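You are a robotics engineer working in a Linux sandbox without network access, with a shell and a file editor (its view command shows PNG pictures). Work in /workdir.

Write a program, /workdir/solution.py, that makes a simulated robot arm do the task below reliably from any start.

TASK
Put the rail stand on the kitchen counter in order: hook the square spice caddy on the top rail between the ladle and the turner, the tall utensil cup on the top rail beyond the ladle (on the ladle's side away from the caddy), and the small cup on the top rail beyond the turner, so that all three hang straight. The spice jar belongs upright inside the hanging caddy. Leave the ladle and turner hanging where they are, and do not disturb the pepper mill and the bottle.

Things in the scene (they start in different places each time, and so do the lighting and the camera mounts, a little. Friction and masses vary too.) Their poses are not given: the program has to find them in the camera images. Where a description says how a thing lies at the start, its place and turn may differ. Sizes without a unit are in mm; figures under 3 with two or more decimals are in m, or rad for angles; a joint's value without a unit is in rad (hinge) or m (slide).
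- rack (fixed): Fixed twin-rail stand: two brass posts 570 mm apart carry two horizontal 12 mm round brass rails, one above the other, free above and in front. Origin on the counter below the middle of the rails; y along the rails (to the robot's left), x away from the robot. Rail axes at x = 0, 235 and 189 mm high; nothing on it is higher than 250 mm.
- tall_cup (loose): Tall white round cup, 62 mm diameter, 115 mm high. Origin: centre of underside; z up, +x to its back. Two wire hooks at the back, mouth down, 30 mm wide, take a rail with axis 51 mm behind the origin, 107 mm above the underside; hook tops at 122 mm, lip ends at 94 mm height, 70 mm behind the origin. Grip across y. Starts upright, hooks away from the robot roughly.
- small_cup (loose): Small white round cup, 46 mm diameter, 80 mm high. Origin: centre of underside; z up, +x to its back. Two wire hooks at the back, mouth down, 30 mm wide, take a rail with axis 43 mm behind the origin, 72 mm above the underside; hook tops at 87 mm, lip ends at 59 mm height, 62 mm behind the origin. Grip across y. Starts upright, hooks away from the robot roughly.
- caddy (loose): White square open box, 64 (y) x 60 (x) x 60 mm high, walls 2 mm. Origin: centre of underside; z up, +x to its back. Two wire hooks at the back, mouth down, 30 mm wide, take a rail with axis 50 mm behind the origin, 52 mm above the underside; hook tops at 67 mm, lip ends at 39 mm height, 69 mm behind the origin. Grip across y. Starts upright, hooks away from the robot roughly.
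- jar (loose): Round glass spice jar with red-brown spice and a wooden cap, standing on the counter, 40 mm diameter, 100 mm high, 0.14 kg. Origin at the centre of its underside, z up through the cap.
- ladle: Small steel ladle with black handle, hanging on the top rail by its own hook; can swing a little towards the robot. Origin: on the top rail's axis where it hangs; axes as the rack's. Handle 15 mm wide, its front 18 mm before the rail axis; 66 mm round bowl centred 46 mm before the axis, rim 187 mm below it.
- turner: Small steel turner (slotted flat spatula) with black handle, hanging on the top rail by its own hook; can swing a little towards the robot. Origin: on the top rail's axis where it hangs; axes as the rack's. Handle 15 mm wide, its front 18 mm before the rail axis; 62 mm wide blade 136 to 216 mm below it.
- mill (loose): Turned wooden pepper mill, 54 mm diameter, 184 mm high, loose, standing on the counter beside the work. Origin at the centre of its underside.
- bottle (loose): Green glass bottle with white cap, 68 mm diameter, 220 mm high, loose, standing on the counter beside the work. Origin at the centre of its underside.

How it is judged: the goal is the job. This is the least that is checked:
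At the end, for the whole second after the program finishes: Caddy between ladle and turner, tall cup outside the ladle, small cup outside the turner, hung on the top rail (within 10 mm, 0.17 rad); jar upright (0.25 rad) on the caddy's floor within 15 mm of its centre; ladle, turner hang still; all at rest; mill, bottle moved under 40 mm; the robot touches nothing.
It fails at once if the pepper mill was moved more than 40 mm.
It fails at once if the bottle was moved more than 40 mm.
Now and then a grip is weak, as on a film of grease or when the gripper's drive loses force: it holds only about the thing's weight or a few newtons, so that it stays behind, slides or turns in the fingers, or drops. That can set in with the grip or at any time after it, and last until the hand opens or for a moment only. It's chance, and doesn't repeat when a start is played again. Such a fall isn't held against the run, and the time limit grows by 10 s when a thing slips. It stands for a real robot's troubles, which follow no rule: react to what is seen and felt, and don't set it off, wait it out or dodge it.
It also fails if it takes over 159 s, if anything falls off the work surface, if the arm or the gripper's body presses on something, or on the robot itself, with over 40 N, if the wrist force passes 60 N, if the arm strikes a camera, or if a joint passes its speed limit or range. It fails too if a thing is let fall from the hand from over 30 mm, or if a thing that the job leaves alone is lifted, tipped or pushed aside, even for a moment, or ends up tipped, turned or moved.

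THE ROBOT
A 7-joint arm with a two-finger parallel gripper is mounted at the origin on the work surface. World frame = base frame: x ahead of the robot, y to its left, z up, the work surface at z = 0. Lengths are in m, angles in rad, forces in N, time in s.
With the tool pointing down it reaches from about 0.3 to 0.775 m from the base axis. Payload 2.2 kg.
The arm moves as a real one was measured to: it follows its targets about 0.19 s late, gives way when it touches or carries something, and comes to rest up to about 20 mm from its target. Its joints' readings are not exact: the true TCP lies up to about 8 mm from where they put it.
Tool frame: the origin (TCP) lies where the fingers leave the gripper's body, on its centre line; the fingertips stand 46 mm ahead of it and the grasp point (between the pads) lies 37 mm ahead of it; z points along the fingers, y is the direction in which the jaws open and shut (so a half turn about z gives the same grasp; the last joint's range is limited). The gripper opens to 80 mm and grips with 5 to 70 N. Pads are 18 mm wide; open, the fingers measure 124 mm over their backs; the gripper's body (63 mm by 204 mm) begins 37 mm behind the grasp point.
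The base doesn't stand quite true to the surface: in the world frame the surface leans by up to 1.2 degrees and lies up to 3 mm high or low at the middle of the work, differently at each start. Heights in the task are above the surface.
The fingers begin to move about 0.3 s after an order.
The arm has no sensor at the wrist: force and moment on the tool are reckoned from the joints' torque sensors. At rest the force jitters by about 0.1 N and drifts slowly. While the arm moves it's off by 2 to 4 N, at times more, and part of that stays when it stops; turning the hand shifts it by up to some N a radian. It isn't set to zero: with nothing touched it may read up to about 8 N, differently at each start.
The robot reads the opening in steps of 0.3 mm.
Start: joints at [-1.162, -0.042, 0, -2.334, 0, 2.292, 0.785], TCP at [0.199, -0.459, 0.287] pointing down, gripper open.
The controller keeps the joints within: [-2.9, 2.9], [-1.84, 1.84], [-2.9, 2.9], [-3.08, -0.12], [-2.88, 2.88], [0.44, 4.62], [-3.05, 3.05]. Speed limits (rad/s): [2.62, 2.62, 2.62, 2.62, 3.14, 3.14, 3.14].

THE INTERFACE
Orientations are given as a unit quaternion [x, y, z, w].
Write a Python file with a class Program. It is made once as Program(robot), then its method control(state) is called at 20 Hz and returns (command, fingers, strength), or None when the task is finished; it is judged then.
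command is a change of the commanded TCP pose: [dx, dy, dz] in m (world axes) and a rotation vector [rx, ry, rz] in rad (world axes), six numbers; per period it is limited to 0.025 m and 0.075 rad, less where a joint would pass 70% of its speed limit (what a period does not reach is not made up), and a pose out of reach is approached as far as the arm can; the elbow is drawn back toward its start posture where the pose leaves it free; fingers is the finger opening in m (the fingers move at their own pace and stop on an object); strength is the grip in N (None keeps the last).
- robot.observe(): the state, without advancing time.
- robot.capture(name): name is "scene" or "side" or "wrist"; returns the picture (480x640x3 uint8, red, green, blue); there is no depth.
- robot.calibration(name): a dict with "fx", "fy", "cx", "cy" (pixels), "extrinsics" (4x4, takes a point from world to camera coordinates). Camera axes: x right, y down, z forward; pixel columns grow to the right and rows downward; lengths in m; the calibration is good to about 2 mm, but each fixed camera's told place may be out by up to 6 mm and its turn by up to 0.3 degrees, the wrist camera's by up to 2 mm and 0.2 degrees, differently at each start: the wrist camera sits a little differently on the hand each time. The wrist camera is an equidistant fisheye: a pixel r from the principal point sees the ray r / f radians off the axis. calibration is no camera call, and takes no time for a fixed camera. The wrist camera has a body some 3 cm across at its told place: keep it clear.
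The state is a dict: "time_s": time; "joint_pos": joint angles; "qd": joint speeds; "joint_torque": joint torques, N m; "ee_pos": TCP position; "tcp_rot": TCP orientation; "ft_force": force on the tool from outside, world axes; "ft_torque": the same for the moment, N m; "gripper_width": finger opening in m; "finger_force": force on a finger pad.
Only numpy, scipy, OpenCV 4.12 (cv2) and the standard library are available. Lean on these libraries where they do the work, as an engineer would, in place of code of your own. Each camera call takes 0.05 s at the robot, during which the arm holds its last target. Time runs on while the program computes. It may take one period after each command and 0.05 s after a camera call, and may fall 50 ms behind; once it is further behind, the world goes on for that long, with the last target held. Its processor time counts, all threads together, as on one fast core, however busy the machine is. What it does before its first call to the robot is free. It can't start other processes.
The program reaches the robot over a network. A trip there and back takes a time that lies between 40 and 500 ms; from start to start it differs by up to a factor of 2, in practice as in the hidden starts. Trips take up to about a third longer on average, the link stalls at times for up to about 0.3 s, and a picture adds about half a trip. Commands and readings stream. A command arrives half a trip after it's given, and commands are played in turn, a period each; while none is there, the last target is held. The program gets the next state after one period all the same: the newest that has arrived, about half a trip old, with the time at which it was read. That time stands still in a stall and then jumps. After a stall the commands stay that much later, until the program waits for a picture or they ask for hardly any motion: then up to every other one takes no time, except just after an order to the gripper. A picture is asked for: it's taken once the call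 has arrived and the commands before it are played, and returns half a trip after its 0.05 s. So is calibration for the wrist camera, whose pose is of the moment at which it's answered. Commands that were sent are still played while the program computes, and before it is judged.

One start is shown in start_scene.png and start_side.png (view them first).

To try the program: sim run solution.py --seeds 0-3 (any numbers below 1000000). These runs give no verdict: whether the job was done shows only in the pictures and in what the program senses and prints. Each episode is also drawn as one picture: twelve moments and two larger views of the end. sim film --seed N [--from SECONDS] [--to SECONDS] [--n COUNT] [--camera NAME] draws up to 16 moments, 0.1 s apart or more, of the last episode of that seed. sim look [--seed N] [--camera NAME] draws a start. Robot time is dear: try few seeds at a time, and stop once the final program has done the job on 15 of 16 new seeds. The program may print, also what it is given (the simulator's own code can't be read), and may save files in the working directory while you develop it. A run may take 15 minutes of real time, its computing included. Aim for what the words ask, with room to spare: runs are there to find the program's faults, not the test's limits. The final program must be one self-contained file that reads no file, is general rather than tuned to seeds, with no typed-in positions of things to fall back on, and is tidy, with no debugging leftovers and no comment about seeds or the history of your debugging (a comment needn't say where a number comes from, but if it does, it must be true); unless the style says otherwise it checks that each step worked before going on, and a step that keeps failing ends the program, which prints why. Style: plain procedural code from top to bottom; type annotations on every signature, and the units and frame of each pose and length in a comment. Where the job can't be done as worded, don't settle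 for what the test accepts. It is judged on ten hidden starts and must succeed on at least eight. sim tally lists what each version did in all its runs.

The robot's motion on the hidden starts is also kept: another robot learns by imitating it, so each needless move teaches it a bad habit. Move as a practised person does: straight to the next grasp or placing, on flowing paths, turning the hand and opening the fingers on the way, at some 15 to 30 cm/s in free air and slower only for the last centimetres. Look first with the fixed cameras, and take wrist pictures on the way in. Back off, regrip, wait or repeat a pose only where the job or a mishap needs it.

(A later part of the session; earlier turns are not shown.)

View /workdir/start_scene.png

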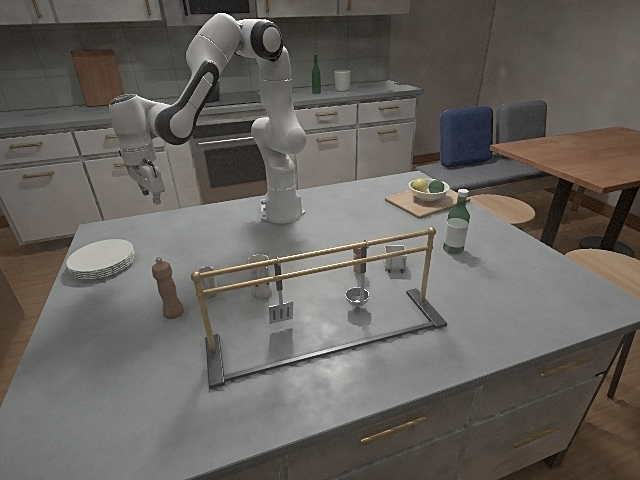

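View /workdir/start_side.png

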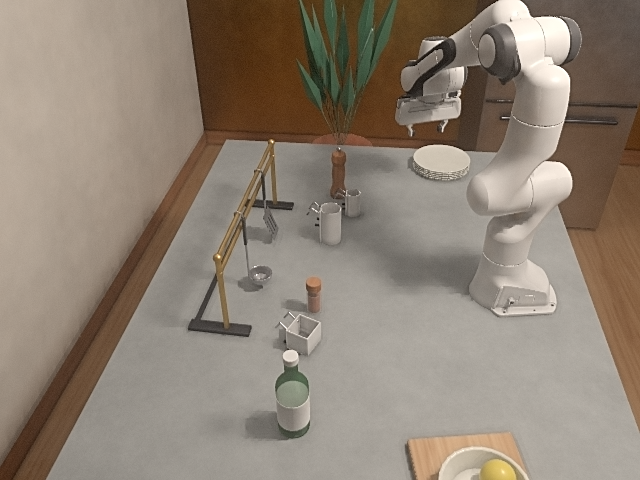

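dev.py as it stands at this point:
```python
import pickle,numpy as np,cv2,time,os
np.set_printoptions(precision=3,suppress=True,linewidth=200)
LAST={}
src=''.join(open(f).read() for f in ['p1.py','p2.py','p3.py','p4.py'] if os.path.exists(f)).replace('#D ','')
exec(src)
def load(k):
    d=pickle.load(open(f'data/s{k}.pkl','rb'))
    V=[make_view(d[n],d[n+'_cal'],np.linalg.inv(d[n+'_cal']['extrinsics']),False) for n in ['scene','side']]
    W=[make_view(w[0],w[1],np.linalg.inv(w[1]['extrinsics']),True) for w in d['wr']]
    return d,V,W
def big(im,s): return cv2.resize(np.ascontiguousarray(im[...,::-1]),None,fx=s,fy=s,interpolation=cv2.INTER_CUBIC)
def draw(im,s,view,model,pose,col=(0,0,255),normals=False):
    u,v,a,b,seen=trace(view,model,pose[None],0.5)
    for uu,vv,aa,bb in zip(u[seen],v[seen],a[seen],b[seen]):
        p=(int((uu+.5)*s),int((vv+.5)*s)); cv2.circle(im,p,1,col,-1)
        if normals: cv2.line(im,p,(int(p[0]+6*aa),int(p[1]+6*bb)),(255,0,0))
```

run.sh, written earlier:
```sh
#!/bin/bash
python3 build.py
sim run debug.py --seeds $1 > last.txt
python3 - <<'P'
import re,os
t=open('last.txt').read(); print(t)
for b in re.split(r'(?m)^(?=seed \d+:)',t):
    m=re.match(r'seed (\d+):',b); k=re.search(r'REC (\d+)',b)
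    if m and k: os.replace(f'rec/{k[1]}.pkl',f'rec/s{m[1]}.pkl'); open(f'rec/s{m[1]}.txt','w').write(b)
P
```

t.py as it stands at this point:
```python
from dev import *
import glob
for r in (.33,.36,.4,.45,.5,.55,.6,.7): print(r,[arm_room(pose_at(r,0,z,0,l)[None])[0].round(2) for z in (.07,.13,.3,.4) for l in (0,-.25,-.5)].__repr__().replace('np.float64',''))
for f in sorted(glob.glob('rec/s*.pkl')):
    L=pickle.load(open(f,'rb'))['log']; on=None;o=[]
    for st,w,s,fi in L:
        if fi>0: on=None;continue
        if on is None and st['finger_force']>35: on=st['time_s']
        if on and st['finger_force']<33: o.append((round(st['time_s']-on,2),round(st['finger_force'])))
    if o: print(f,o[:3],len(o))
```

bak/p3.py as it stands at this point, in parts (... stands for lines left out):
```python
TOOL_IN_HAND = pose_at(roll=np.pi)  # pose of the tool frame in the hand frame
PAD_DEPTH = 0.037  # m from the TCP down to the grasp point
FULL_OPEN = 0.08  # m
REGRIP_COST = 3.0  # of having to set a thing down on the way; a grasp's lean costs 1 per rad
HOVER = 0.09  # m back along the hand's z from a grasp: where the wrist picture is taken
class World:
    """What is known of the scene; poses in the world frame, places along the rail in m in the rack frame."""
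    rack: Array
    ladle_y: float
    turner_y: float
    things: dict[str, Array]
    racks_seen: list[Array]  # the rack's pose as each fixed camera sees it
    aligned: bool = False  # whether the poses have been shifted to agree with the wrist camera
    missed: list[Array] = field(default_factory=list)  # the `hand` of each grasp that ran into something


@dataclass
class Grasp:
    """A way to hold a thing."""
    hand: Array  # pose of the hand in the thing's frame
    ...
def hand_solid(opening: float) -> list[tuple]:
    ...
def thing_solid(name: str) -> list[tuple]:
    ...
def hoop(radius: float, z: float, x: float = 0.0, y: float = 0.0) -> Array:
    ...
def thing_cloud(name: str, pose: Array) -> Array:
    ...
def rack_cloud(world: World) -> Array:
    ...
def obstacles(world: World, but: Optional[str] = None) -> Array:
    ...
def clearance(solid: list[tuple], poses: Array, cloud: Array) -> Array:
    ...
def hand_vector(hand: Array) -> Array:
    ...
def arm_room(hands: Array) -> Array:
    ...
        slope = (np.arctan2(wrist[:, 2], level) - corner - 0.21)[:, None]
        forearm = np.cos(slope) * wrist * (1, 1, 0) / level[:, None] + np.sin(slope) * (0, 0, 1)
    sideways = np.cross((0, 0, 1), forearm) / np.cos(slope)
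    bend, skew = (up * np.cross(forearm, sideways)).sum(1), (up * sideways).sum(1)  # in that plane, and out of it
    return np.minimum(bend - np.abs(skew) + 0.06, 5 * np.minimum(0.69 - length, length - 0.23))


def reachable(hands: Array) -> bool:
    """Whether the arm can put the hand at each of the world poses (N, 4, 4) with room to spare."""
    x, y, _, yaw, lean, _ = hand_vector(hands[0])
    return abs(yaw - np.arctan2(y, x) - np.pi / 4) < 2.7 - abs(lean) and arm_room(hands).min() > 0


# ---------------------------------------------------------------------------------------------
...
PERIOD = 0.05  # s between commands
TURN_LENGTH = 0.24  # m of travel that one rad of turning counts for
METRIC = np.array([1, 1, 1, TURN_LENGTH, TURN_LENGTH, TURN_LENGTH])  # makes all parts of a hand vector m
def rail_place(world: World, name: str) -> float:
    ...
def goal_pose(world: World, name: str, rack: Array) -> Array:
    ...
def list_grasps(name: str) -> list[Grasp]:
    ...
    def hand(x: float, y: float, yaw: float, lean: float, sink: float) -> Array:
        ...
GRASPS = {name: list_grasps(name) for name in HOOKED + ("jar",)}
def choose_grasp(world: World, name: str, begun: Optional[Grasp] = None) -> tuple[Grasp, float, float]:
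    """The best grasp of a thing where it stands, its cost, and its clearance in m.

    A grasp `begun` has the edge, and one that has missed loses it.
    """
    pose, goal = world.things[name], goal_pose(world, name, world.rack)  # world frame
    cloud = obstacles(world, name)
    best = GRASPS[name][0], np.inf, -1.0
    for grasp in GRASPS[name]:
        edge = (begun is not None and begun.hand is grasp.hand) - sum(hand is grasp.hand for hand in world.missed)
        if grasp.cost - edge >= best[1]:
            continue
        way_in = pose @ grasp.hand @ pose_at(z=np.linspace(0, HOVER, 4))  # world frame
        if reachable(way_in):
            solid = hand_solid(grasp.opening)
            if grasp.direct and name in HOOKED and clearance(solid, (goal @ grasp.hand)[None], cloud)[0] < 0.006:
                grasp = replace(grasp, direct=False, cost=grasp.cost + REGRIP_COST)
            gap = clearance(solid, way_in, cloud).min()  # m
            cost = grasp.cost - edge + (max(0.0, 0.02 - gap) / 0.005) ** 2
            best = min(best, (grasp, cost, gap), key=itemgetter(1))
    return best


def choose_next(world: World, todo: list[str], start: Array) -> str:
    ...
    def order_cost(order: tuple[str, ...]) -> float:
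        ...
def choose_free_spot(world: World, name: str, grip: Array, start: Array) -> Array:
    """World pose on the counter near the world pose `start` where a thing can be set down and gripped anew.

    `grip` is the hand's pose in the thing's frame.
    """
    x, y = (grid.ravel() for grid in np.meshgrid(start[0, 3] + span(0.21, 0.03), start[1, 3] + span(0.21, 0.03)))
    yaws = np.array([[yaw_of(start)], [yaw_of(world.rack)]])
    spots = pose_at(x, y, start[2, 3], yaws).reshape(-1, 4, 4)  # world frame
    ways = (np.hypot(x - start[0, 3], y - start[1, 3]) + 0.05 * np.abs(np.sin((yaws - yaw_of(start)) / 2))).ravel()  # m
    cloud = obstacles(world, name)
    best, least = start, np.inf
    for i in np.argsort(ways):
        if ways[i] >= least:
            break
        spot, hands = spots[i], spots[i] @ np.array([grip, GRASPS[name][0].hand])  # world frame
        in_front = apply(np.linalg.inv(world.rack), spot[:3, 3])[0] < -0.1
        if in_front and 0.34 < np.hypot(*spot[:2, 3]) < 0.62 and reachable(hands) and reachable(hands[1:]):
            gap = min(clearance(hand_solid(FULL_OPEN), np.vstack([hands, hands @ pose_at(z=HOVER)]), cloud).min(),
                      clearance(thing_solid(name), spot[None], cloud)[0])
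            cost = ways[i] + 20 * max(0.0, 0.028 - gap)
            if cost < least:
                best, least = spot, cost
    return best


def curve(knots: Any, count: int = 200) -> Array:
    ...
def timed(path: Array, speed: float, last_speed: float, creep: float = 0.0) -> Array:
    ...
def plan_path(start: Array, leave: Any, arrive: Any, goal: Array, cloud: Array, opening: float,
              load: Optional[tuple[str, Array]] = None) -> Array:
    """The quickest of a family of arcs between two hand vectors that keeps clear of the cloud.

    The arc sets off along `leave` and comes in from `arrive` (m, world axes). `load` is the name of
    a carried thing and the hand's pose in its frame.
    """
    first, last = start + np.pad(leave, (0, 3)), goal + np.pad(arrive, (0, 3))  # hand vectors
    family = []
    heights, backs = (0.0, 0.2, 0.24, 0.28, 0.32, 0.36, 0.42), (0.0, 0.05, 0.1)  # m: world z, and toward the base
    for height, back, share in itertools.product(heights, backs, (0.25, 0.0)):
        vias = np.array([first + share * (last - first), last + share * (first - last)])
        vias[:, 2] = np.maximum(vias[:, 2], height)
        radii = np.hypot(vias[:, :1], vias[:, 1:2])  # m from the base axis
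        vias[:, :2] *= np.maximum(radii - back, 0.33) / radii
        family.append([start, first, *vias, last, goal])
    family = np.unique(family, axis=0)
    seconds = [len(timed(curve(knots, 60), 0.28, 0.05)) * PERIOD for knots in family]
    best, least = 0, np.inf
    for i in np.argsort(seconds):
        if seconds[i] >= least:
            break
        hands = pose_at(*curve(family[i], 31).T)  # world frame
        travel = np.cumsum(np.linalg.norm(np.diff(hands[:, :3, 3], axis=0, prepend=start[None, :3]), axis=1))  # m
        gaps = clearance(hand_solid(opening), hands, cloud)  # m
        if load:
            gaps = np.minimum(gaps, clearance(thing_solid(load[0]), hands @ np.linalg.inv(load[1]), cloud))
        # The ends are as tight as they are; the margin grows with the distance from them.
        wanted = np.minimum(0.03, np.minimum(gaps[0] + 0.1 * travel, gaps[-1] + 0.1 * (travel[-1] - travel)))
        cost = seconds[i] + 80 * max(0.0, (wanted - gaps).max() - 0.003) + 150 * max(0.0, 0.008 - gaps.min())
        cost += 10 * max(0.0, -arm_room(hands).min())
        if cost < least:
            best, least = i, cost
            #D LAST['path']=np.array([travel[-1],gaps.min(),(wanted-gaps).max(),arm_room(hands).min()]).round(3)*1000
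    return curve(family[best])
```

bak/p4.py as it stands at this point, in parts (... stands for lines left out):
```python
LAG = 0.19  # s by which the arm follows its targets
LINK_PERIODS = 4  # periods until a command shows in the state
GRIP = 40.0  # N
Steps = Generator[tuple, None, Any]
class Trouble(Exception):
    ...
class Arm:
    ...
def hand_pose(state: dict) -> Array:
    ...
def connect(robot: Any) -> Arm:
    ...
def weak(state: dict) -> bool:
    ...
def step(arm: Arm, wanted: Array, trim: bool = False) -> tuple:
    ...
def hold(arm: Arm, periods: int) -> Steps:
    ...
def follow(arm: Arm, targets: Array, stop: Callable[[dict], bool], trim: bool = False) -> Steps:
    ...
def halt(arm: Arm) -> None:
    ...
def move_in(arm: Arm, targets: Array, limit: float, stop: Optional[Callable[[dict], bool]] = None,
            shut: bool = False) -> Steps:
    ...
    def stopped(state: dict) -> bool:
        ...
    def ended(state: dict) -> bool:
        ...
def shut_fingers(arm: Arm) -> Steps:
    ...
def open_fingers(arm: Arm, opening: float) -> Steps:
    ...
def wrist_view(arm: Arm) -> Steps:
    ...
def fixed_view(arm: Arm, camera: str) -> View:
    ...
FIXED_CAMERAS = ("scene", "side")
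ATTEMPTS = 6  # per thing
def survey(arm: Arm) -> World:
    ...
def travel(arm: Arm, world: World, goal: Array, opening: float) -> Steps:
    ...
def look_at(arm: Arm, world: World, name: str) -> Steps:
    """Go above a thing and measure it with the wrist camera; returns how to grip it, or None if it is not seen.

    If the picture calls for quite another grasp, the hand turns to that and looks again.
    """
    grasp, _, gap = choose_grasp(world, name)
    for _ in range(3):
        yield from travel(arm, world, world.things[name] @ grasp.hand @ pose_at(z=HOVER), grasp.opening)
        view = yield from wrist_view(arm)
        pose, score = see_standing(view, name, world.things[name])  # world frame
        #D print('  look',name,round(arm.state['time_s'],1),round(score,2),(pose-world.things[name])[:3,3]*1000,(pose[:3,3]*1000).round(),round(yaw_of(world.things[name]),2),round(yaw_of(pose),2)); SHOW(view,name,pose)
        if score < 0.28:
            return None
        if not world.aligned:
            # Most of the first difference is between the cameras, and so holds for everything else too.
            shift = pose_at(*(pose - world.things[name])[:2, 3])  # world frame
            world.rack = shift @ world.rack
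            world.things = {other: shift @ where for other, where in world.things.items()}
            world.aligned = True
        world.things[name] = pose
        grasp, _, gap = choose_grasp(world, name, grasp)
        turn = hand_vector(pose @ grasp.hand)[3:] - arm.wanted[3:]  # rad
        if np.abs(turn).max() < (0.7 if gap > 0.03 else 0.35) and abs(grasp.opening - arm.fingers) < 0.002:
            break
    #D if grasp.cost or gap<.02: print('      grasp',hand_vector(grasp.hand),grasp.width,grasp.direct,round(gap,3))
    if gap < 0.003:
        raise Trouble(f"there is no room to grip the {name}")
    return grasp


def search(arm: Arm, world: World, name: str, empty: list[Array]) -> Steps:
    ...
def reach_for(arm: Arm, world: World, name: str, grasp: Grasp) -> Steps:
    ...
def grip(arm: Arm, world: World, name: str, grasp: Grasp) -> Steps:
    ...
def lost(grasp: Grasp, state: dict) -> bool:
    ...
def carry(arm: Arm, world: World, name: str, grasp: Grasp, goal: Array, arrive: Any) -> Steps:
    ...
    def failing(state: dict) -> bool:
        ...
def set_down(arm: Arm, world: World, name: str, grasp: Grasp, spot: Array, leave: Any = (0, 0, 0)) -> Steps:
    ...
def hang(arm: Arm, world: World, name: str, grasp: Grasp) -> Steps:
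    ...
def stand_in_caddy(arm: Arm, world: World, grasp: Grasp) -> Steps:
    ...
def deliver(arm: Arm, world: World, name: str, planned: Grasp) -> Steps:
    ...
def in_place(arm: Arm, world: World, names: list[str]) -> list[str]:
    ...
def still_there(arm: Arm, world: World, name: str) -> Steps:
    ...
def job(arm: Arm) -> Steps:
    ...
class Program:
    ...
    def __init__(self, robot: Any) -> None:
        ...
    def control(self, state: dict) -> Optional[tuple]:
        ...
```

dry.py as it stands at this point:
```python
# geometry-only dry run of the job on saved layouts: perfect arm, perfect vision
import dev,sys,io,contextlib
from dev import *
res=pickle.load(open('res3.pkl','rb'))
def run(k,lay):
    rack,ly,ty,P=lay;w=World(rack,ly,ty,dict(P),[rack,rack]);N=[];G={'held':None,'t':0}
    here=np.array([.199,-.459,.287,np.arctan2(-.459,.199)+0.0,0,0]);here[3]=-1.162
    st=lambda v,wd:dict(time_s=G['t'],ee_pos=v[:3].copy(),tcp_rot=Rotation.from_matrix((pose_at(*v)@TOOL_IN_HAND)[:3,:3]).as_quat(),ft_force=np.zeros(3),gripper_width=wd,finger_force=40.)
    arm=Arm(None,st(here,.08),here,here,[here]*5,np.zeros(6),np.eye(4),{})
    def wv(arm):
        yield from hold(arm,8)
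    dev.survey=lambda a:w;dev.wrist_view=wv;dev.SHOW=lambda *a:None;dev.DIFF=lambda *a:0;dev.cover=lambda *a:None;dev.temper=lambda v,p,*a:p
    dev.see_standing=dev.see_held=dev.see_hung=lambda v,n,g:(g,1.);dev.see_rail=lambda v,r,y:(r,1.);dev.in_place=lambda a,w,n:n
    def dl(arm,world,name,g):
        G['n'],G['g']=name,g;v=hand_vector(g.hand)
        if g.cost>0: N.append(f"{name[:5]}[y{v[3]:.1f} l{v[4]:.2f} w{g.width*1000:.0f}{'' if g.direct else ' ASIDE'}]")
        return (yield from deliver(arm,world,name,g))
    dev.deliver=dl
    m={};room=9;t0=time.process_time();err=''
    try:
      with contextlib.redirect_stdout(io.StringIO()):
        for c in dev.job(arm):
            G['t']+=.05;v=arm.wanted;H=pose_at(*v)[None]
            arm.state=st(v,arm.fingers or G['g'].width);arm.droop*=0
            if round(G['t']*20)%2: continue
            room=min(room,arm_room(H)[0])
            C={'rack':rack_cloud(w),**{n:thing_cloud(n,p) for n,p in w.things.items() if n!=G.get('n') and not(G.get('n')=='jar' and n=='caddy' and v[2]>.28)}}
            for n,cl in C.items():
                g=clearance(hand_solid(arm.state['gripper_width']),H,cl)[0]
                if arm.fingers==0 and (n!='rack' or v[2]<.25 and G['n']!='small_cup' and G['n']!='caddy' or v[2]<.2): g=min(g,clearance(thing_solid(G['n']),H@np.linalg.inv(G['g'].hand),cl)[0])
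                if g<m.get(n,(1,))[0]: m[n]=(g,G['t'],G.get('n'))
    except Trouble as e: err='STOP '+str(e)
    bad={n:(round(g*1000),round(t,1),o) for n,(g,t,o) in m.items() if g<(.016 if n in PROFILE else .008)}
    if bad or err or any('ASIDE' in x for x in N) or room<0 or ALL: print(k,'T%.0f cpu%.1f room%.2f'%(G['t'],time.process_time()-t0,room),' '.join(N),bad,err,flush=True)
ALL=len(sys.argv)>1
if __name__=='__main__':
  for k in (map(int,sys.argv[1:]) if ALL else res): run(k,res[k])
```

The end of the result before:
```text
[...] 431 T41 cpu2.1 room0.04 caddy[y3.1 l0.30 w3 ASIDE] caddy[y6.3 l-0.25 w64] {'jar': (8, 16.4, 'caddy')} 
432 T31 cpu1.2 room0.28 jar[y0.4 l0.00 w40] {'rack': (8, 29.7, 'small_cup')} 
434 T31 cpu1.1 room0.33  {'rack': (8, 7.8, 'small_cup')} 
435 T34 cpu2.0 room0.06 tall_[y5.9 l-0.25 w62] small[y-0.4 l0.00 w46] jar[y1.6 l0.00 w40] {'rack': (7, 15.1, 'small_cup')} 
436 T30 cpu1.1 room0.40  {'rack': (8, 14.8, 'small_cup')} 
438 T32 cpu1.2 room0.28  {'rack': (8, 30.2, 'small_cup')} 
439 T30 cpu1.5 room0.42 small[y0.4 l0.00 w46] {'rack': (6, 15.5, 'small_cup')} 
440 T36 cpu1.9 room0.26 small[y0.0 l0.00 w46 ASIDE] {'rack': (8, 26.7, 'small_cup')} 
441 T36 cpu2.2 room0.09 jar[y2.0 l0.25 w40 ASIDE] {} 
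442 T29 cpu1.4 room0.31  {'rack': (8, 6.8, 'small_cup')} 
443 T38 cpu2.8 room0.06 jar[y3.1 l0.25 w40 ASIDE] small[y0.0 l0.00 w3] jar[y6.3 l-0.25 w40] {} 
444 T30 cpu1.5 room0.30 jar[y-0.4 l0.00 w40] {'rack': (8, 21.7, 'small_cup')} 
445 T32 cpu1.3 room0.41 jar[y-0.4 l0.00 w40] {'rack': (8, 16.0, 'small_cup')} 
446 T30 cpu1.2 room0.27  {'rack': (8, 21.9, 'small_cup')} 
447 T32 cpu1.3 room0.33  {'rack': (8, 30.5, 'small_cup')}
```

```bash
cd /workdir && export OMP_NUM_THREADS=1 OPENBLAS_NUM_THREADS=1 && cat > opt2.py <<'E'
from dev import *
import sys
rack,ly,ty,P=pickle.load(open('res3.pkl','rb'))[int(sys.argv[1])];name=sys.argv[2]
w=World(rack,ly,ty,dict(P),[]);p=P[name]
print('rack',w.rack[:3,3],yaw_of(w.rack),ly,ty,{n:((np.linalg.inv(w.rack)@q)[:2,3],round(yaw_of(q),2)) for n,q in P.items()})
for n in sys.argv[3:]: w.things.pop(n)
cl=obstacles(w,name);o=[]
for g in GRASPS[name]:
    way=p@g.hand@pose_at(z=np.linspace(0,HOVER,4));gap=clearance(hand_solid(g.opening),way,cl).min()
    o.append((g.cost+(max(0,.02-gap)/.005)**2,reachable(way),hand_vector(g.hand),g.width,g.direct,gap,arm_room(way).min()))
for x in sorted(o,key=lambda x:x[0])[:8]: print('%.1f'%x[0],*x[1:5],round(x[5],3),round(x[6],2))
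print(choose_next(w,[n for n in GRASPS if n in w.things],np.array([.2,-.46,.3])))
E
python3 opt2.py 425 caddy;python3 opt2.py 425 caddy tall_cup; python3 opt2.py 425 tall_cup
cat > bys.py <<'E'
from dev import *
import glob
res=pickle.load(open('res3.pkl','rb'));ims=[]
for f in sorted(glob.glob('rec/s*.pkl')):
    k=int(f[5:-4]);R=pickle.load(open(f,'rb'));P=res[k][3];sh=None
    for i,cam,n,pose,rack in R['show']:
        if pose[2,3]>.05: continue
        if sh is None: sh=pose_at(*(pose-P[n])[:2,3])
        for b in PROFILE:
            g=sh@P[b]
            if np.linalg.norm(g[:2,3]-pose[:2,3])>.19: continue
            v=make_view(R['pics'][i][1],R['wrist'],cam,True);M=bystander_model(b)
            q=peaks([v],M,g,4.0,x=span(.024,.003),y=span(.024,.003))[0];q,s=polish([v],M,q,2.0,x=.001,y=.001)
            print(k,n,b,'%.2f'%s,(q-g)[:2,3]*1000,(g-pose)[:2,3])
            im=big(R['pics'][i][1],1);draw(im,1,v,M,q,(0,255,255));draw(im,1,v,M,g);cv2.putText(im,'%d %.2f'%(k,s),(5,470),0,.8,(0,255,255),2);ims.append(cv2.resize(im,(480,360),interpolation=3))
ims=ims[:20];ims+=[ims[0]*0]*(20-len(ims));cv2.imwrite('m1.png',np.vstack([np.hstack(ims[4*r:4*r+4]) for r in range(5)]))
E
python3 bys.py
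```

View /workdir/m1.png

```text
rack [0.591 0.092 0.   ] 0.04516442911435661 -0.108 0.106 {'bottle': (array([-0.193, -0.53 ]), 0.0), 'mill': (array([-0.105,  0.367]), 0.0), 'tall_cup': (array([-0.136,  0.12 ]), 0.06), 'jar': (array([-0.187, -0.307]), 0.0), 'small_cup': (array([-0.269, -0.421]), -0.36), 'caddy': (array([-0.057,  0.004]), -0.51)}
10.1 False [-0.011 -0.03   0.082  0.    -0.3    0.   ] 0.003 True 0.006 -0.07
13.7 False [-0.011 -0.03   0.082 -3.142  0.3    0.   ] 0.003 False 0.006 -0.07
17.7 False [-0.028 -0.011  0.082 -1.571  0.3    0.   ] 0.003 False 0.003 -0.04
17.7 False [-0.029 -0.011  0.082 -4.712 -0.3    0.   ] 0.003 False 0.003 -0.04
34.9 True [-0.    -0.03   0.075 -3.142  0.     0.   ] 0.003 False -0.007 0.42
35.9 False [-0.018  0.     0.084  3.142  0.5    0.   ] 0.064 False -0.008 -0.3
39.7 False [-0.018  0.     0.08   6.283 -0.5    0.   ] 0.064 False -0.01 -0.3
48.1 True [-0.    -0.03   0.075  0.     0.     0.   ] 0.003 True -0.014 0.42
('small_cup', False)
rack [0.591 0.092 0.   ] 0.04516442911435661 -0.108 0.106 {'bottle': (array([-0.193, -0.53 ]), 0.0), 'mill': (array([-0.105,  0.367]), 0.0), 'tall_cup': (array([-0.136,  0.12 ]), 0.06), 'jar': (array([-0.187, -0.307]), 0.0), 'small_cup': (array([-0.269, -0.421]), -0.36), 'caddy': (array([-0.057,  0.004]), -0.51)}
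10.1 False [-0.011 -0.03   0.082  0.    -0.3    0.   ] 0.003 True 0.006 -0.07
13.7 False [-0.011 -0.03   0.082 -3.142  0.3    0.   ] 0.003 False 0.006 -0.07
17.7 False [-0.028 -0.011  0.082 -1.571  0.3    0.   ] 0.003 False 0.003 -0.04
17.7 False [-0.029 -0.011  0.082 -4.712 -0.3    0.   ] 0.003 False 0.003 -0.04
34.9 True [-0.    -0.03   0.075 -3.142  0.     0.   ] 0.003 False -0.007 0.42
35.9 False [-0.018  0.     0.084  3.142  0.5    0.   ] 0.064 False -0.008 -0.3
39.7 False [-0.018  0.     0.08   6.283 -0.5    0.   ] 0.064 False -0.01 -0.3
48.1 True [-0.    -0.03   0.075  0.     0.     0.   ] 0.003 True -0.014 0.42
('small_cup', False)
rack [0.591 0.092 0.   ] 0.04516442911435661 -0.108 0.106 {'bottle': (array([-0.193, -0.53 ]), 0.0), 'mill': (array([-0.105,  0.367]), 0.0), 'tall_cup': (array([-0.136,  0.12 ]), 0.06), 'jar': (array([-0.187, -0.307]), 0.0), 'small_cup': (array([-0.269, -0.421]), -0.36), 'caddy': (array([-0.057,  0.004]), -0.51)}
0.0 True [0.    0.    0.127 0.    0.    0.   ] 0.062 True 0.028 0.49
0.2 True [-0.009  0.     0.133  6.283 -0.25   0.   ] 0.062 True 0.05 0.07
0.6 True [0.    0.    0.13  0.393 0.    0.   ] 0.062 True 0.041 0.49
0.6 True [ 0.     0.     0.13  -0.393  0.     0.   ] 0.062 True 0.031 0.49
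0.9 True [-0.008 -0.004  0.136  0.393 -0.25   0.   ] 0.062 True 0.05 0.13
0.9 True [-0.008  0.004  0.136  5.89  -0.25  -0.   ] 0.062 True 0.05 0.1
2.0 True [0.    0.029 0.13  0.    0.    0.   ] 0.003 True 0.04 0.51
2.0 True [-0.    -0.029  0.13   0.     0.     0.   ] 0.003 True 0.028 0.48
('small_cup', False)
1 small_cup bottle 0.52 [-1.777 -3.478] [ 0.075 -0.07 ]
1 small_cup bottle 0.41 [-2.405 -4.111] [ 0.108 -0.072]
100 tall_cup mill 0.05 [ 3. -3.] [-0.023 -0.178]
101 tall_cup mill 0.47 [ 3.745 -4.742] [ 0.033 -0.147]
102 small_cup mill 0.61 [4.776 0.754] [ 0.086 -0.155]
102 tall_cup bottle 0.00 [-12.  -3.] [0.125 0.133]
103 caddy bottle 0.31 [ 2.693 -0.089] [ 0.144 -0.057]
103 caddy bottle 0.20 [-0.454  2.138] [ 0.148 -0.057]
104 tall_cup bottle 0.17 [2.653 1.146] [ 0.144 -0.066]
104 small_cup mill 0.00 [-24. -21.] [0.109 0.116]
105 caddy mill 0.49 [ 1.662 -3.747] [ 0.035 -0.144]
106 tall_cup bottle 0.30 [ 1.317 -3.22 ] [ 0.15  -0.115]
106 caddy mill 0.29 [ 0.155 13.261] [0.007 0.106]
107 caddy bottle 0.34 [ 4.154 -6.059] [ 0.039 -0.174]
107 small_cup mill 0.64 [3.14  0.135] [-0.06   0.165]
14 jar bottle 0.23 [6. 9.] [-0.037  0.084]
15 caddy bottle 0.33 [-3.245 11.9  ] [-0.016  0.131]
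15 caddy bottle 0.29 [-3.296 11.694] [-0.023  0.132]
15 caddy bottle 0.29 [-3.645 11.602] [-0.027  0.129]
15 tall_cup mill 0.62 [ 2.222 -2.572] [ 0.014 -0.147]
18 tall_cup mill 0.19 [ 1.888 -4.881] [ 0.139 -0.106]
2 small_cup bottle 0.00 [-17.999  18.   ] [ 0.14  -0.115]
2003 tall_cup bottle 0.24 [3.6  1.17] [-0.065  0.107]
3 jar mill 0.43 [ 7.8   15.832] [0.066 0.152]
3000 tall_cup mill 0.11 [ 3.006 -6.001] [ 0.043 -0.147]
3000 small_cup bottle 0.29 [ 6.275 14.802] [0.098 0.159]
4 tall_cup bottle 0.43 [5.771 5.105] [-0.004  0.102]
5 jar bottle 0.14 [ 5.309 17.796] [0.098 0.063]
6 small_cup mill 0.15 [ 0.014 -9.003] [-0.031 -0.075]
6 small_cup mill 0.52 [-0.041 -0.197] [ 0.096 -0.106]
6 tall_cup bottle 0.28 [ 2.328 14.395] [0.127 0.132]
```

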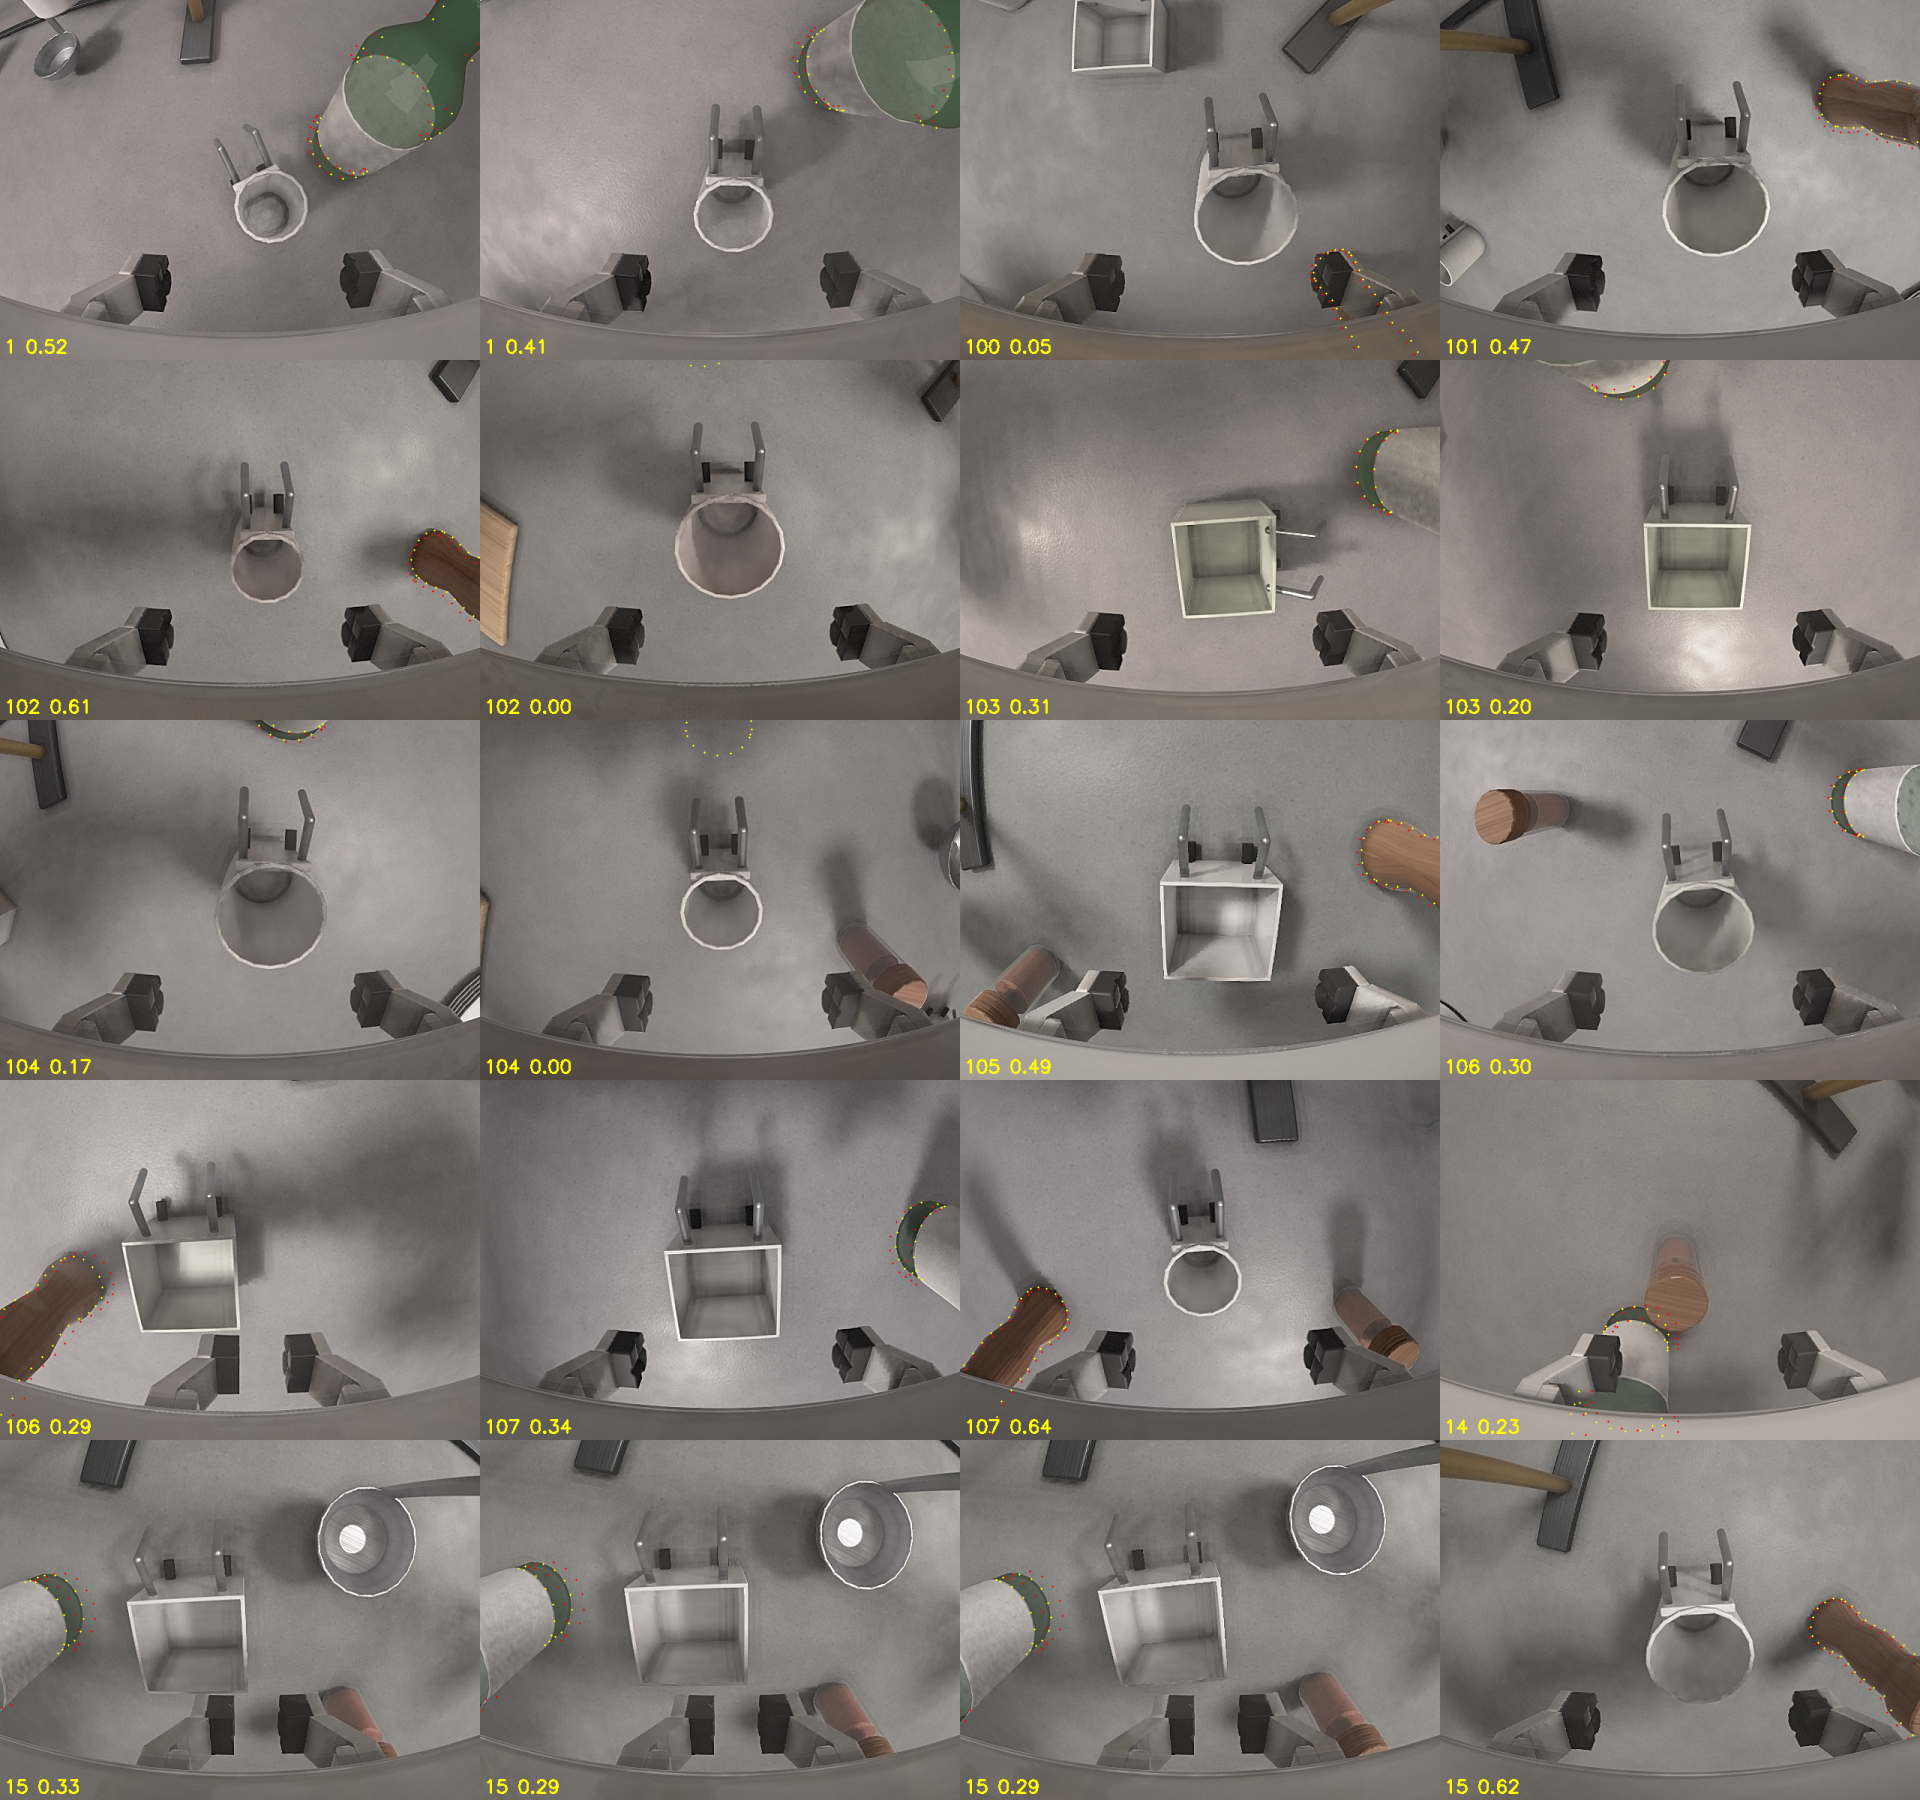

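```bash
cd /workdir && export OMP_NUM_THREADS=1 OPENBLAS_NUM_THREADS=1 && python3 - <<'E'
def sub(f,*pairs):
    s=open(f).read()
    for a,b in pairs:
        assert s.count(a)>=1,(f,a)
        s=s.replace(a,b)
    open(f,'w').write(s)
sub('p3.py',
('''    aligned: bool = False  # whether the poses have been shifted to agree with the wrist camera
''','''    measured: set[str] = field(default_factory=set)  # the things that the wrist camera has measured
'''),
('''def reachable(hands: Array) -> bool:
    """Whether the arm can put the hand at each of the world poses (N, 4, 4) with room to spare."""''',
'''def reach_room(hands: Array) -> float:
    """The least room, in rad, that the arm and its last joint have at world poses of the hand (N, 4, 4)."""'''),
('''    return abs(yaw - np.arctan2(y, x) - np.pi / 4) < 2.7 - abs(lean) and arm_room(hands).min() > 0''',
'''    return min(2.7 - abs(lean) - abs(yaw - np.arctan2(y, x) - np.pi / 4), arm_room(hands).min())'''),
('''        if reachable(way_in):
''','''        room = reach_room(way_in)  # rad
        if room > -0.1:
'''),
('(max(0.0, 0.02 - gap) / 0.005) ** 2\n','(max(0.0, 0.02 - gap) / 0.005) ** 2 + 100 * max(0.0, -room)\n'),
('and reachable(hands) and reachable(hands[1:]):','and min(reach_room(hands), reach_room(hands[1:])) > 0:'))
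sub('p4.py',
('''        if not world.aligned:
            # Most of the first difference is between the cameras, and so holds for everything else too.
            shift = pose_at(*(pose - world.things[name])[:2, 3])  # world frame
            world.rack = shift @ world.rack
            world.things = {other: shift @ where for other, where in world.things.items()}
            world.aligned = True
''','''        if name not in world.measured:
            # Most of this difference is between the cameras, and so holds for the thing's neighbours too.
            shift = pose_at(*(pose - world.things[name])[:2, 3])  # world frame
            world.rack = world.rack if world.measured else shift @ world.rack
            for other in world.things.keys() - world.measured:
                world.things[other] = shift @ world.things[other]
            world.measured.add(name)
'''))
s=open('dry.py').read().replace("else .008)}","else .006)}");open('dry.py','w').write(s)
E
python3 dry.py
```

```text
1 T38 cpu4.3 room0.36 small[y1.6 l0.00 w3 ASIDE] {} 
6 T30 cpu1.6 room0.34 small[y0.4 l0.00 w46] {'mill': (11, 4.3, 'small_cup')} 
17 T32 cpu3.8 room-0.04 small[y0.0 l-0.30 w3] tall_[y6.3 l-0.25 w62] {} 
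101 T34 cpu3.2 room0.01 jar[y5.9 l-0.25 w40 ASIDE] {} 
106 T31 cpu2.3 room0.12 small[y0.4 l-0.25 w46] caddy[y0.0 l0.00 w3] {'mill': (13, 18.2, 'caddy')} 
3000 T40 cpu2.1 room0.27 tall_[y-0.4 l0.00 w62] caddy[y3.1 l0.00 w64 ASIDE] jar[y-0.4 l0.00 w40] {} 
3012 T30 cpu1.7 room0.05 small[y0.4 l-0.25 w46] caddy[y0.0 l0.00 w3] jar[y6.3 l-0.25 w40] {'mill': (10, 16.9, 'caddy')} 
3015 T40 cpu3.3 room0.32 jar[y3.1 l0.00 w40 ASIDE] small[y0.4 l0.00 w46] {'bottle': (13, 12.3, 'small_cup')} 
411 T36 cpu3.2 room0.04 caddy[y4.7 l0.00 w3 ASIDE] small[y6.3 l-0.25 w46] {} 
412 T43 cpu5.1 room0.07 tall_[y-2.7 l0.25 w62 ASIDE] caddy[y0.0 l-0.30 w3] jar[y2.4 l0.00 w40] {} 
415 T31 cpu2.0 room0.33  {'mill': (13, 17.2, 'caddy')} 
425 T31 cpu2.0 room-0.07 caddy[y0.0 l-0.30 w3] {} 
431 T41 cpu3.1 room0.04 caddy[y3.1 l0.30 w3 ASIDE] caddy[y6.3 l-0.25 w64] {} 
440 T36 cpu2.4 room0.26 small[y0.0 l0.00 w46 ASIDE] {} 
441 T36 cpu1.8 room0.09 jar[y2.0 l0.25 w40 ASIDE] {} 
443 T38 cpu3.4 room0.06 jar[y3.1 l0.25 w40 ASIDE] small[y0.0 l0.00 w3] jar[y6.3 l-0.25 w40] {}
```

```bash
cd /workdir && export OMP_NUM_THREADS=1 OPENBLAS_NUM_THREADS=1 && sed -i 's/seconds\[i\] + 80 \* max/seconds[i] + 160 * max/' p3.py && python3 dry.py 6 106 3012 3015 415 3000 0 400 401; python3 opt2.py 415 caddy | head -4; ./run.sh 3012,3015,425 | grep -v "REC\|printed\|gripped\|held scores"
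```

```text
6 T30 cpu1.8 room0.34 small[y0.4 l0.00 w46] {'mill': (11, 4.3, 'small_cup')} 
106 T31 cpu2.6 room0.12 small[y0.4 l-0.25 w46] caddy[y0.0 l0.00 w3] {'mill': (13, 18.2, 'caddy')} 
3012 T30 cpu2.2 room0.05 small[y0.4 l-0.25 w46] caddy[y0.0 l0.00 w3] jar[y6.3 l-0.25 w40] {'mill': (10, 16.9, 'caddy')} 
3015 T40 cpu3.6 room0.32 jar[y3.1 l0.00 w40 ASIDE] small[y0.4 l0.00 w46] {'bottle': (13, 12.3, 'small_cup')} 
415 T31 cpu1.7 room0.33  {'mill': (13, 17.2, 'caddy')} 
3000 T40 cpu2.4 room0.27 tall_[y-0.4 l0.00 w62] caddy[y3.1 l0.00 w64 ASIDE] jar[y-0.4 l0.00 w40] {} 
0 T31 cpu1.7 room0.30  {} 
400 T32 cpu1.7 room0.34  {} 
401 T29 cpu1.6 room0.13 jar[y6.3 l-0.25 w40] {} 
rack [ 0.7   -0.055  0.   ] 0.014699873265485492 -0.112 0.11800000000000001 {'bottle': (array([-0.242, -0.441]), 0.0), 'mill': (array([-0.208,  0.525]), 0.0), 'tall_cup': (array([-0.153, -0.059]), 0.12), 'jar': (array([-0.273, -0.129]), 0.0), 'small_cup': (array([-0.168,  0.201]), 0.24), 'caddy': (array([-0.216,  0.397]), -0.54)}
seed 3012: ran (41.6 s, 3.28 s of it while the program computed)
  peaks (forces smoothed over 0.04 s; joint_speed as a share of its limit): {'wrist_N': 6.64, 'joint_speed': 0.42}
      look tall_cup 4.7 0.74 [ 0.67 -5.49  6.46] [ 374. -221.    6.] -0.06 -0.05
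          in 5.76 miss [-1.38 -0.64  4.46] dF [-0.49  1.67  2.77]
      hang tall_cup 8.4 held 0.59 [ 1.3  0.3  1.6 -1.4  9.8] rail 0.71 [-1.69 -0.19  0.58] 0.6 y -0.19 ff 40
          in 9.62 miss [-1.75  1.5   4.84] dF [-1.76 -0.55  6.59]
      look small_cup 12.8 0.74 [2.08 7.75 2.08] [479. -46.   2.] 0.66 0.41
          grasp [-0.01 -0.    0.1   0.39 -0.25  0.  ] 0.046 True 0.018
      check ['tall_cup'] [0.37]
          in 14.66 miss [-3.79  2.5   1.28] dF [-0.82 -1.13 -0.49]
      hang small_cup 17.9 held 0.62 [ -0.5   0.9  -1.1 -25.3  -8.1] rail 0.76 [ 7.59  0.28 -0.67] -0.1 y 0.19 ff 40
          in 19.25 miss [-4.39 -1.22  6.  ] dF [0.85 1.15 0.45]
      look caddy 22.0 0.76 [ 4.67 -0.11  2.07] [559. 350.   2.] -0.11 -0.12
          grasp [-0.   -0.03  0.07  0.    0.    0.  ] 0.003 True 0.011
      check ['small_cup'] [0.31]
          in 23.57 miss [-2.99 -2.94  3.48] dF [ 2.15 -0.87 -0.68]
          carry [546.  11.   1. 626.]
      hang caddy 27.4 held 0.71 [-2.4  1.2 -0.2  0.9  3.4] rail 0.79 [-2.22  0.1   0.98] 0.9 y 0.0 ff 40
          in 28.68 miss [-2.55  1.29  5.23] dF [-0.04 -0.14  0.86]
      look jar 31.4 0.63 [-4.03  2.24  0.96] [486.  29.   1.] 0.0 0.0
          grasp [-0.01  0.    0.12  6.28 -0.25  0.  ] 0.04 True 0.029
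      check ['caddy'] [0.34]
          in 32.77 miss [-3.59 -0.93  5.65] dF [-2.03 -1.14 -0.75]
      jar 35.9 held 0.51 [-0.6  0.1  8.2 -0.   0. ] caddy 0.69 [ 0.88 -0.25  4.89] ff 40
          in 38.15 miss [3.67 0.14 6.06] dF [-1.18 -0.41  3.08]
      check ['tall_cup', 'small_cup', 'caddy', 'jar'] [0.36 0.37 0.24 0.52]
    all three hang on the rail, and the jar stands in the caddy
seed 3015: ran (53.78 s, 3.51 s of it while the program computed)
  peaks (forces smoothed over 0.04 s; joint_speed as a share of its limit): {'wrist_N': 10.85, 'joint_speed': 0.42}
      look jar 7.8 0.61 [0.24 2.63 0.04] [ 513. -158.    0.] 0.0 0.0
          grasp [0.   0.   0.12 3.14 0.   0.  ] 0.04 False 0.018
          in 9.02 miss [-2.31  0.32  5.11] dF [ 0.24 -0.31 -0.13]
          set down 9.85 [ 0.45 -0.04  0.  ] [191.  18.   1. 412.] 40.0001567669824
          in 11.88 miss [ 0.4  -4.18  3.87] dF [ 1.5  -0.84 -1.16]
      look small_cup 16.2 0.67 [13.31 -6.89  1.92] [563. 289.   2.] 0.42 0.5
          grasp [0.   0.   0.1  0.39 0.   0.  ] 0.046 True 0.021
          in 17.44 miss [-4.25 -1.39  4.67] dF [ 0.27  0.9  -1.62]
      hang small_cup 21.1 held 0.58 [ -0.4  -2.4  -0.3  50.  -16.4] rail 0.82 [13.74  0.49 -0.76] -0.8 y 0.19 ff 40
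          in 22.33 miss [-1.46 -0.73  5.08] dF [-4.74 -0.3  12.36]
      look tall_cup 25.1 0.8 [-2.45  5.17  3.94] [504. 223.   4.] -0.42 -0.48
      check ['small_cup'] [0.26]
          in 26.62 miss [3.95 0.58 3.4 ] dF [-0.32  0.83 -1.05]
      hang tall_cup 31.0 held 0.57 [ -0.7   0.1   0.7 -14.9   2.7] rail 0.76 [-6.96  0.18  0.28] -0.5 y -0.19 ff 40
          in 32.2 miss [-2.97  3.86  5.33] dF [0.45 0.61 1.97]
      look caddy 35.4 0.8 [ 0.34 -5.44  1.09] [ 427. -212.    1.] -0.26 -0.29
      check ['tall_cup'] [0.32]
          in 37.07 miss [-3.58  1.87  5.22] dF [0.5  1.22 0.79]
      hang caddy 39.9 held 0.64 [-0.3 -0.1 -0.2  1.5  3.9] rail 0.74 [ 1.2   0.19 -0.87] -1.3 y 0.0 ff 40
          in 41.06 miss [-1.44  1.83  4.54] dF [-2.26  0.72  1.49]
      look jar 43.9 0.65 [-2.55 -5.81  0.07] [450. -44.   0.] -0.03 -0.03
      check ['caddy'] [0.37]
          in 45.4 miss [-0.87 -0.44  5.66] dF [ 0.85 -0.66 -1.32]
      jar 48.7 held 0.61 [-1.2 -1.4 -1.2 -0.   0. ] caddy 0.57 [-0.91 -0.93  3.37] ff 40
          in 50.15 miss [0.95 0.86 4.6 ] dF [-1.05  1.36  0.02]
      check ['tall_cup', 'small_cup', 'caddy', 'jar'] [0.31 0.33 0.28 0.42]
    all three hang on the rail, and the jar stands in the caddy
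seed 425: ran (41.24 s, 2.63 s of it while the program computed)
  peaks (forces smoothed over 0.04 s; joint_speed as a share of its limit): {'wrist_N': 8.85, 'joint_speed': 0.41}
      look small_cup 3.9 0.74 [ 5.58 -9.88 -3.79] [ 347. -351.   -4.] -0.36 -0.26
          grasp [0.   0.   0.09 0.   0.   0.  ] 0.046 True 0.02
          in 5.38 miss [-3.63  3.32 -0.46] dF [-0.1   1.18  1.82]
      hang small_cup 10.0 held 0.46 [  2.9   1.3   3.7 -18.9  12. ] rail 0.8 [11.74  0.6  -0.55] -0.5 y 0.19 ff 40
          in 11.29 miss [-0.14 -2.56  4.86] dF [-2.72 -1.78 12.38]
      look caddy 14.4 0.72 [5.83 7.24 5.34] [546.  92.   5.] -0.54 -0.48
          grasp [-0.01 -0.03  0.08  0.   -0.3   0.  ] 0.003 True 0.004
      check ['small_cup'] [0.31]
          in 15.92 miss [-3.41 -1.49  4.67] dF [-0.78 -1.67 -0.12]
          carry [291.   4.   0. -46.]
      hang caddy 18.8 held 0.56 [ -3.1  -0.4  -2.1   7.2 -40.3] rail 0.8 [-0.45 -0.4  -0.62] -1.2 y 0.0 ff 40
          in 20.11 miss [-2.95  0.45  4.59] dF [-8.35 -1.85  9.15]
          travel [260.  -1.   0. 292.]
      look tall_cup 22.6 0.76 [-0.7   5.03  1.51] [461. 207.   2.] 0.06 0.14
          grasp [-0.01  0.    0.13  6.28 -0.25  0.  ] 0.062 True 0.023
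      check ['caddy'] [0.33]
          in 24.17 miss [-1.62 -3.92  1.83] dF [ 0.31 -2.86  0.29]
      hang tall_cup 27.5 held 0.54 [ -2.1   0.8  -0.7  -3.2 -23.7] rail 0.69 [-4.08 -0.07 -0.34] -1.5 y -0.19 ff 40
          in 28.68 miss [-3.76  2.14  5.37] dF [0.64 0.77 0.23]
      look jar 31.2 0.6 [ 0.39 -9.7  -0.38] [ 430. -231.   -0.] 0.0 0.0
      check ['tall_cup'] [0.29]
          in 32.67 miss [-1.51  1.58  3.95] dF [-2.64 -0.67  0.49]
      jar 36.3 held 0.51 [-3.  -0.7 -2.7 -0.   0. ] caddy 0.69 [-0.72 -0.7   5.21] ff 40
          in 37.68 miss [ 1.88 -1.01  5.65] dF [-1.63  1.09  1.32]
      check ['tall_cup', 'small_cup', 'caddy', 'jar'] [0.28 0.31 0.22 0.31]
    all three hang on the rail, and the jar stands in the caddy
seed 425 drawn, picture: /workdir/pics/film_128_425.png
seed 3012 drawn, picture: /workdir/pics/film_128_3012.png
seed 3015 drawn, picture: /workdir/pics/film_128_3015.png
3 run

Traceback (most recent call last):
  File "/workdir/opt2.py", line 10, in <module>
    o.append((g.cost+(max(0,.02-gap)/.005)**2,reachable(way),hand_vector(g.hand),g.width,g.direct,gap,arm_room(way).min()))
                                              ^^^^^^^^^
NameError: name 'reachable' is not defined
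```

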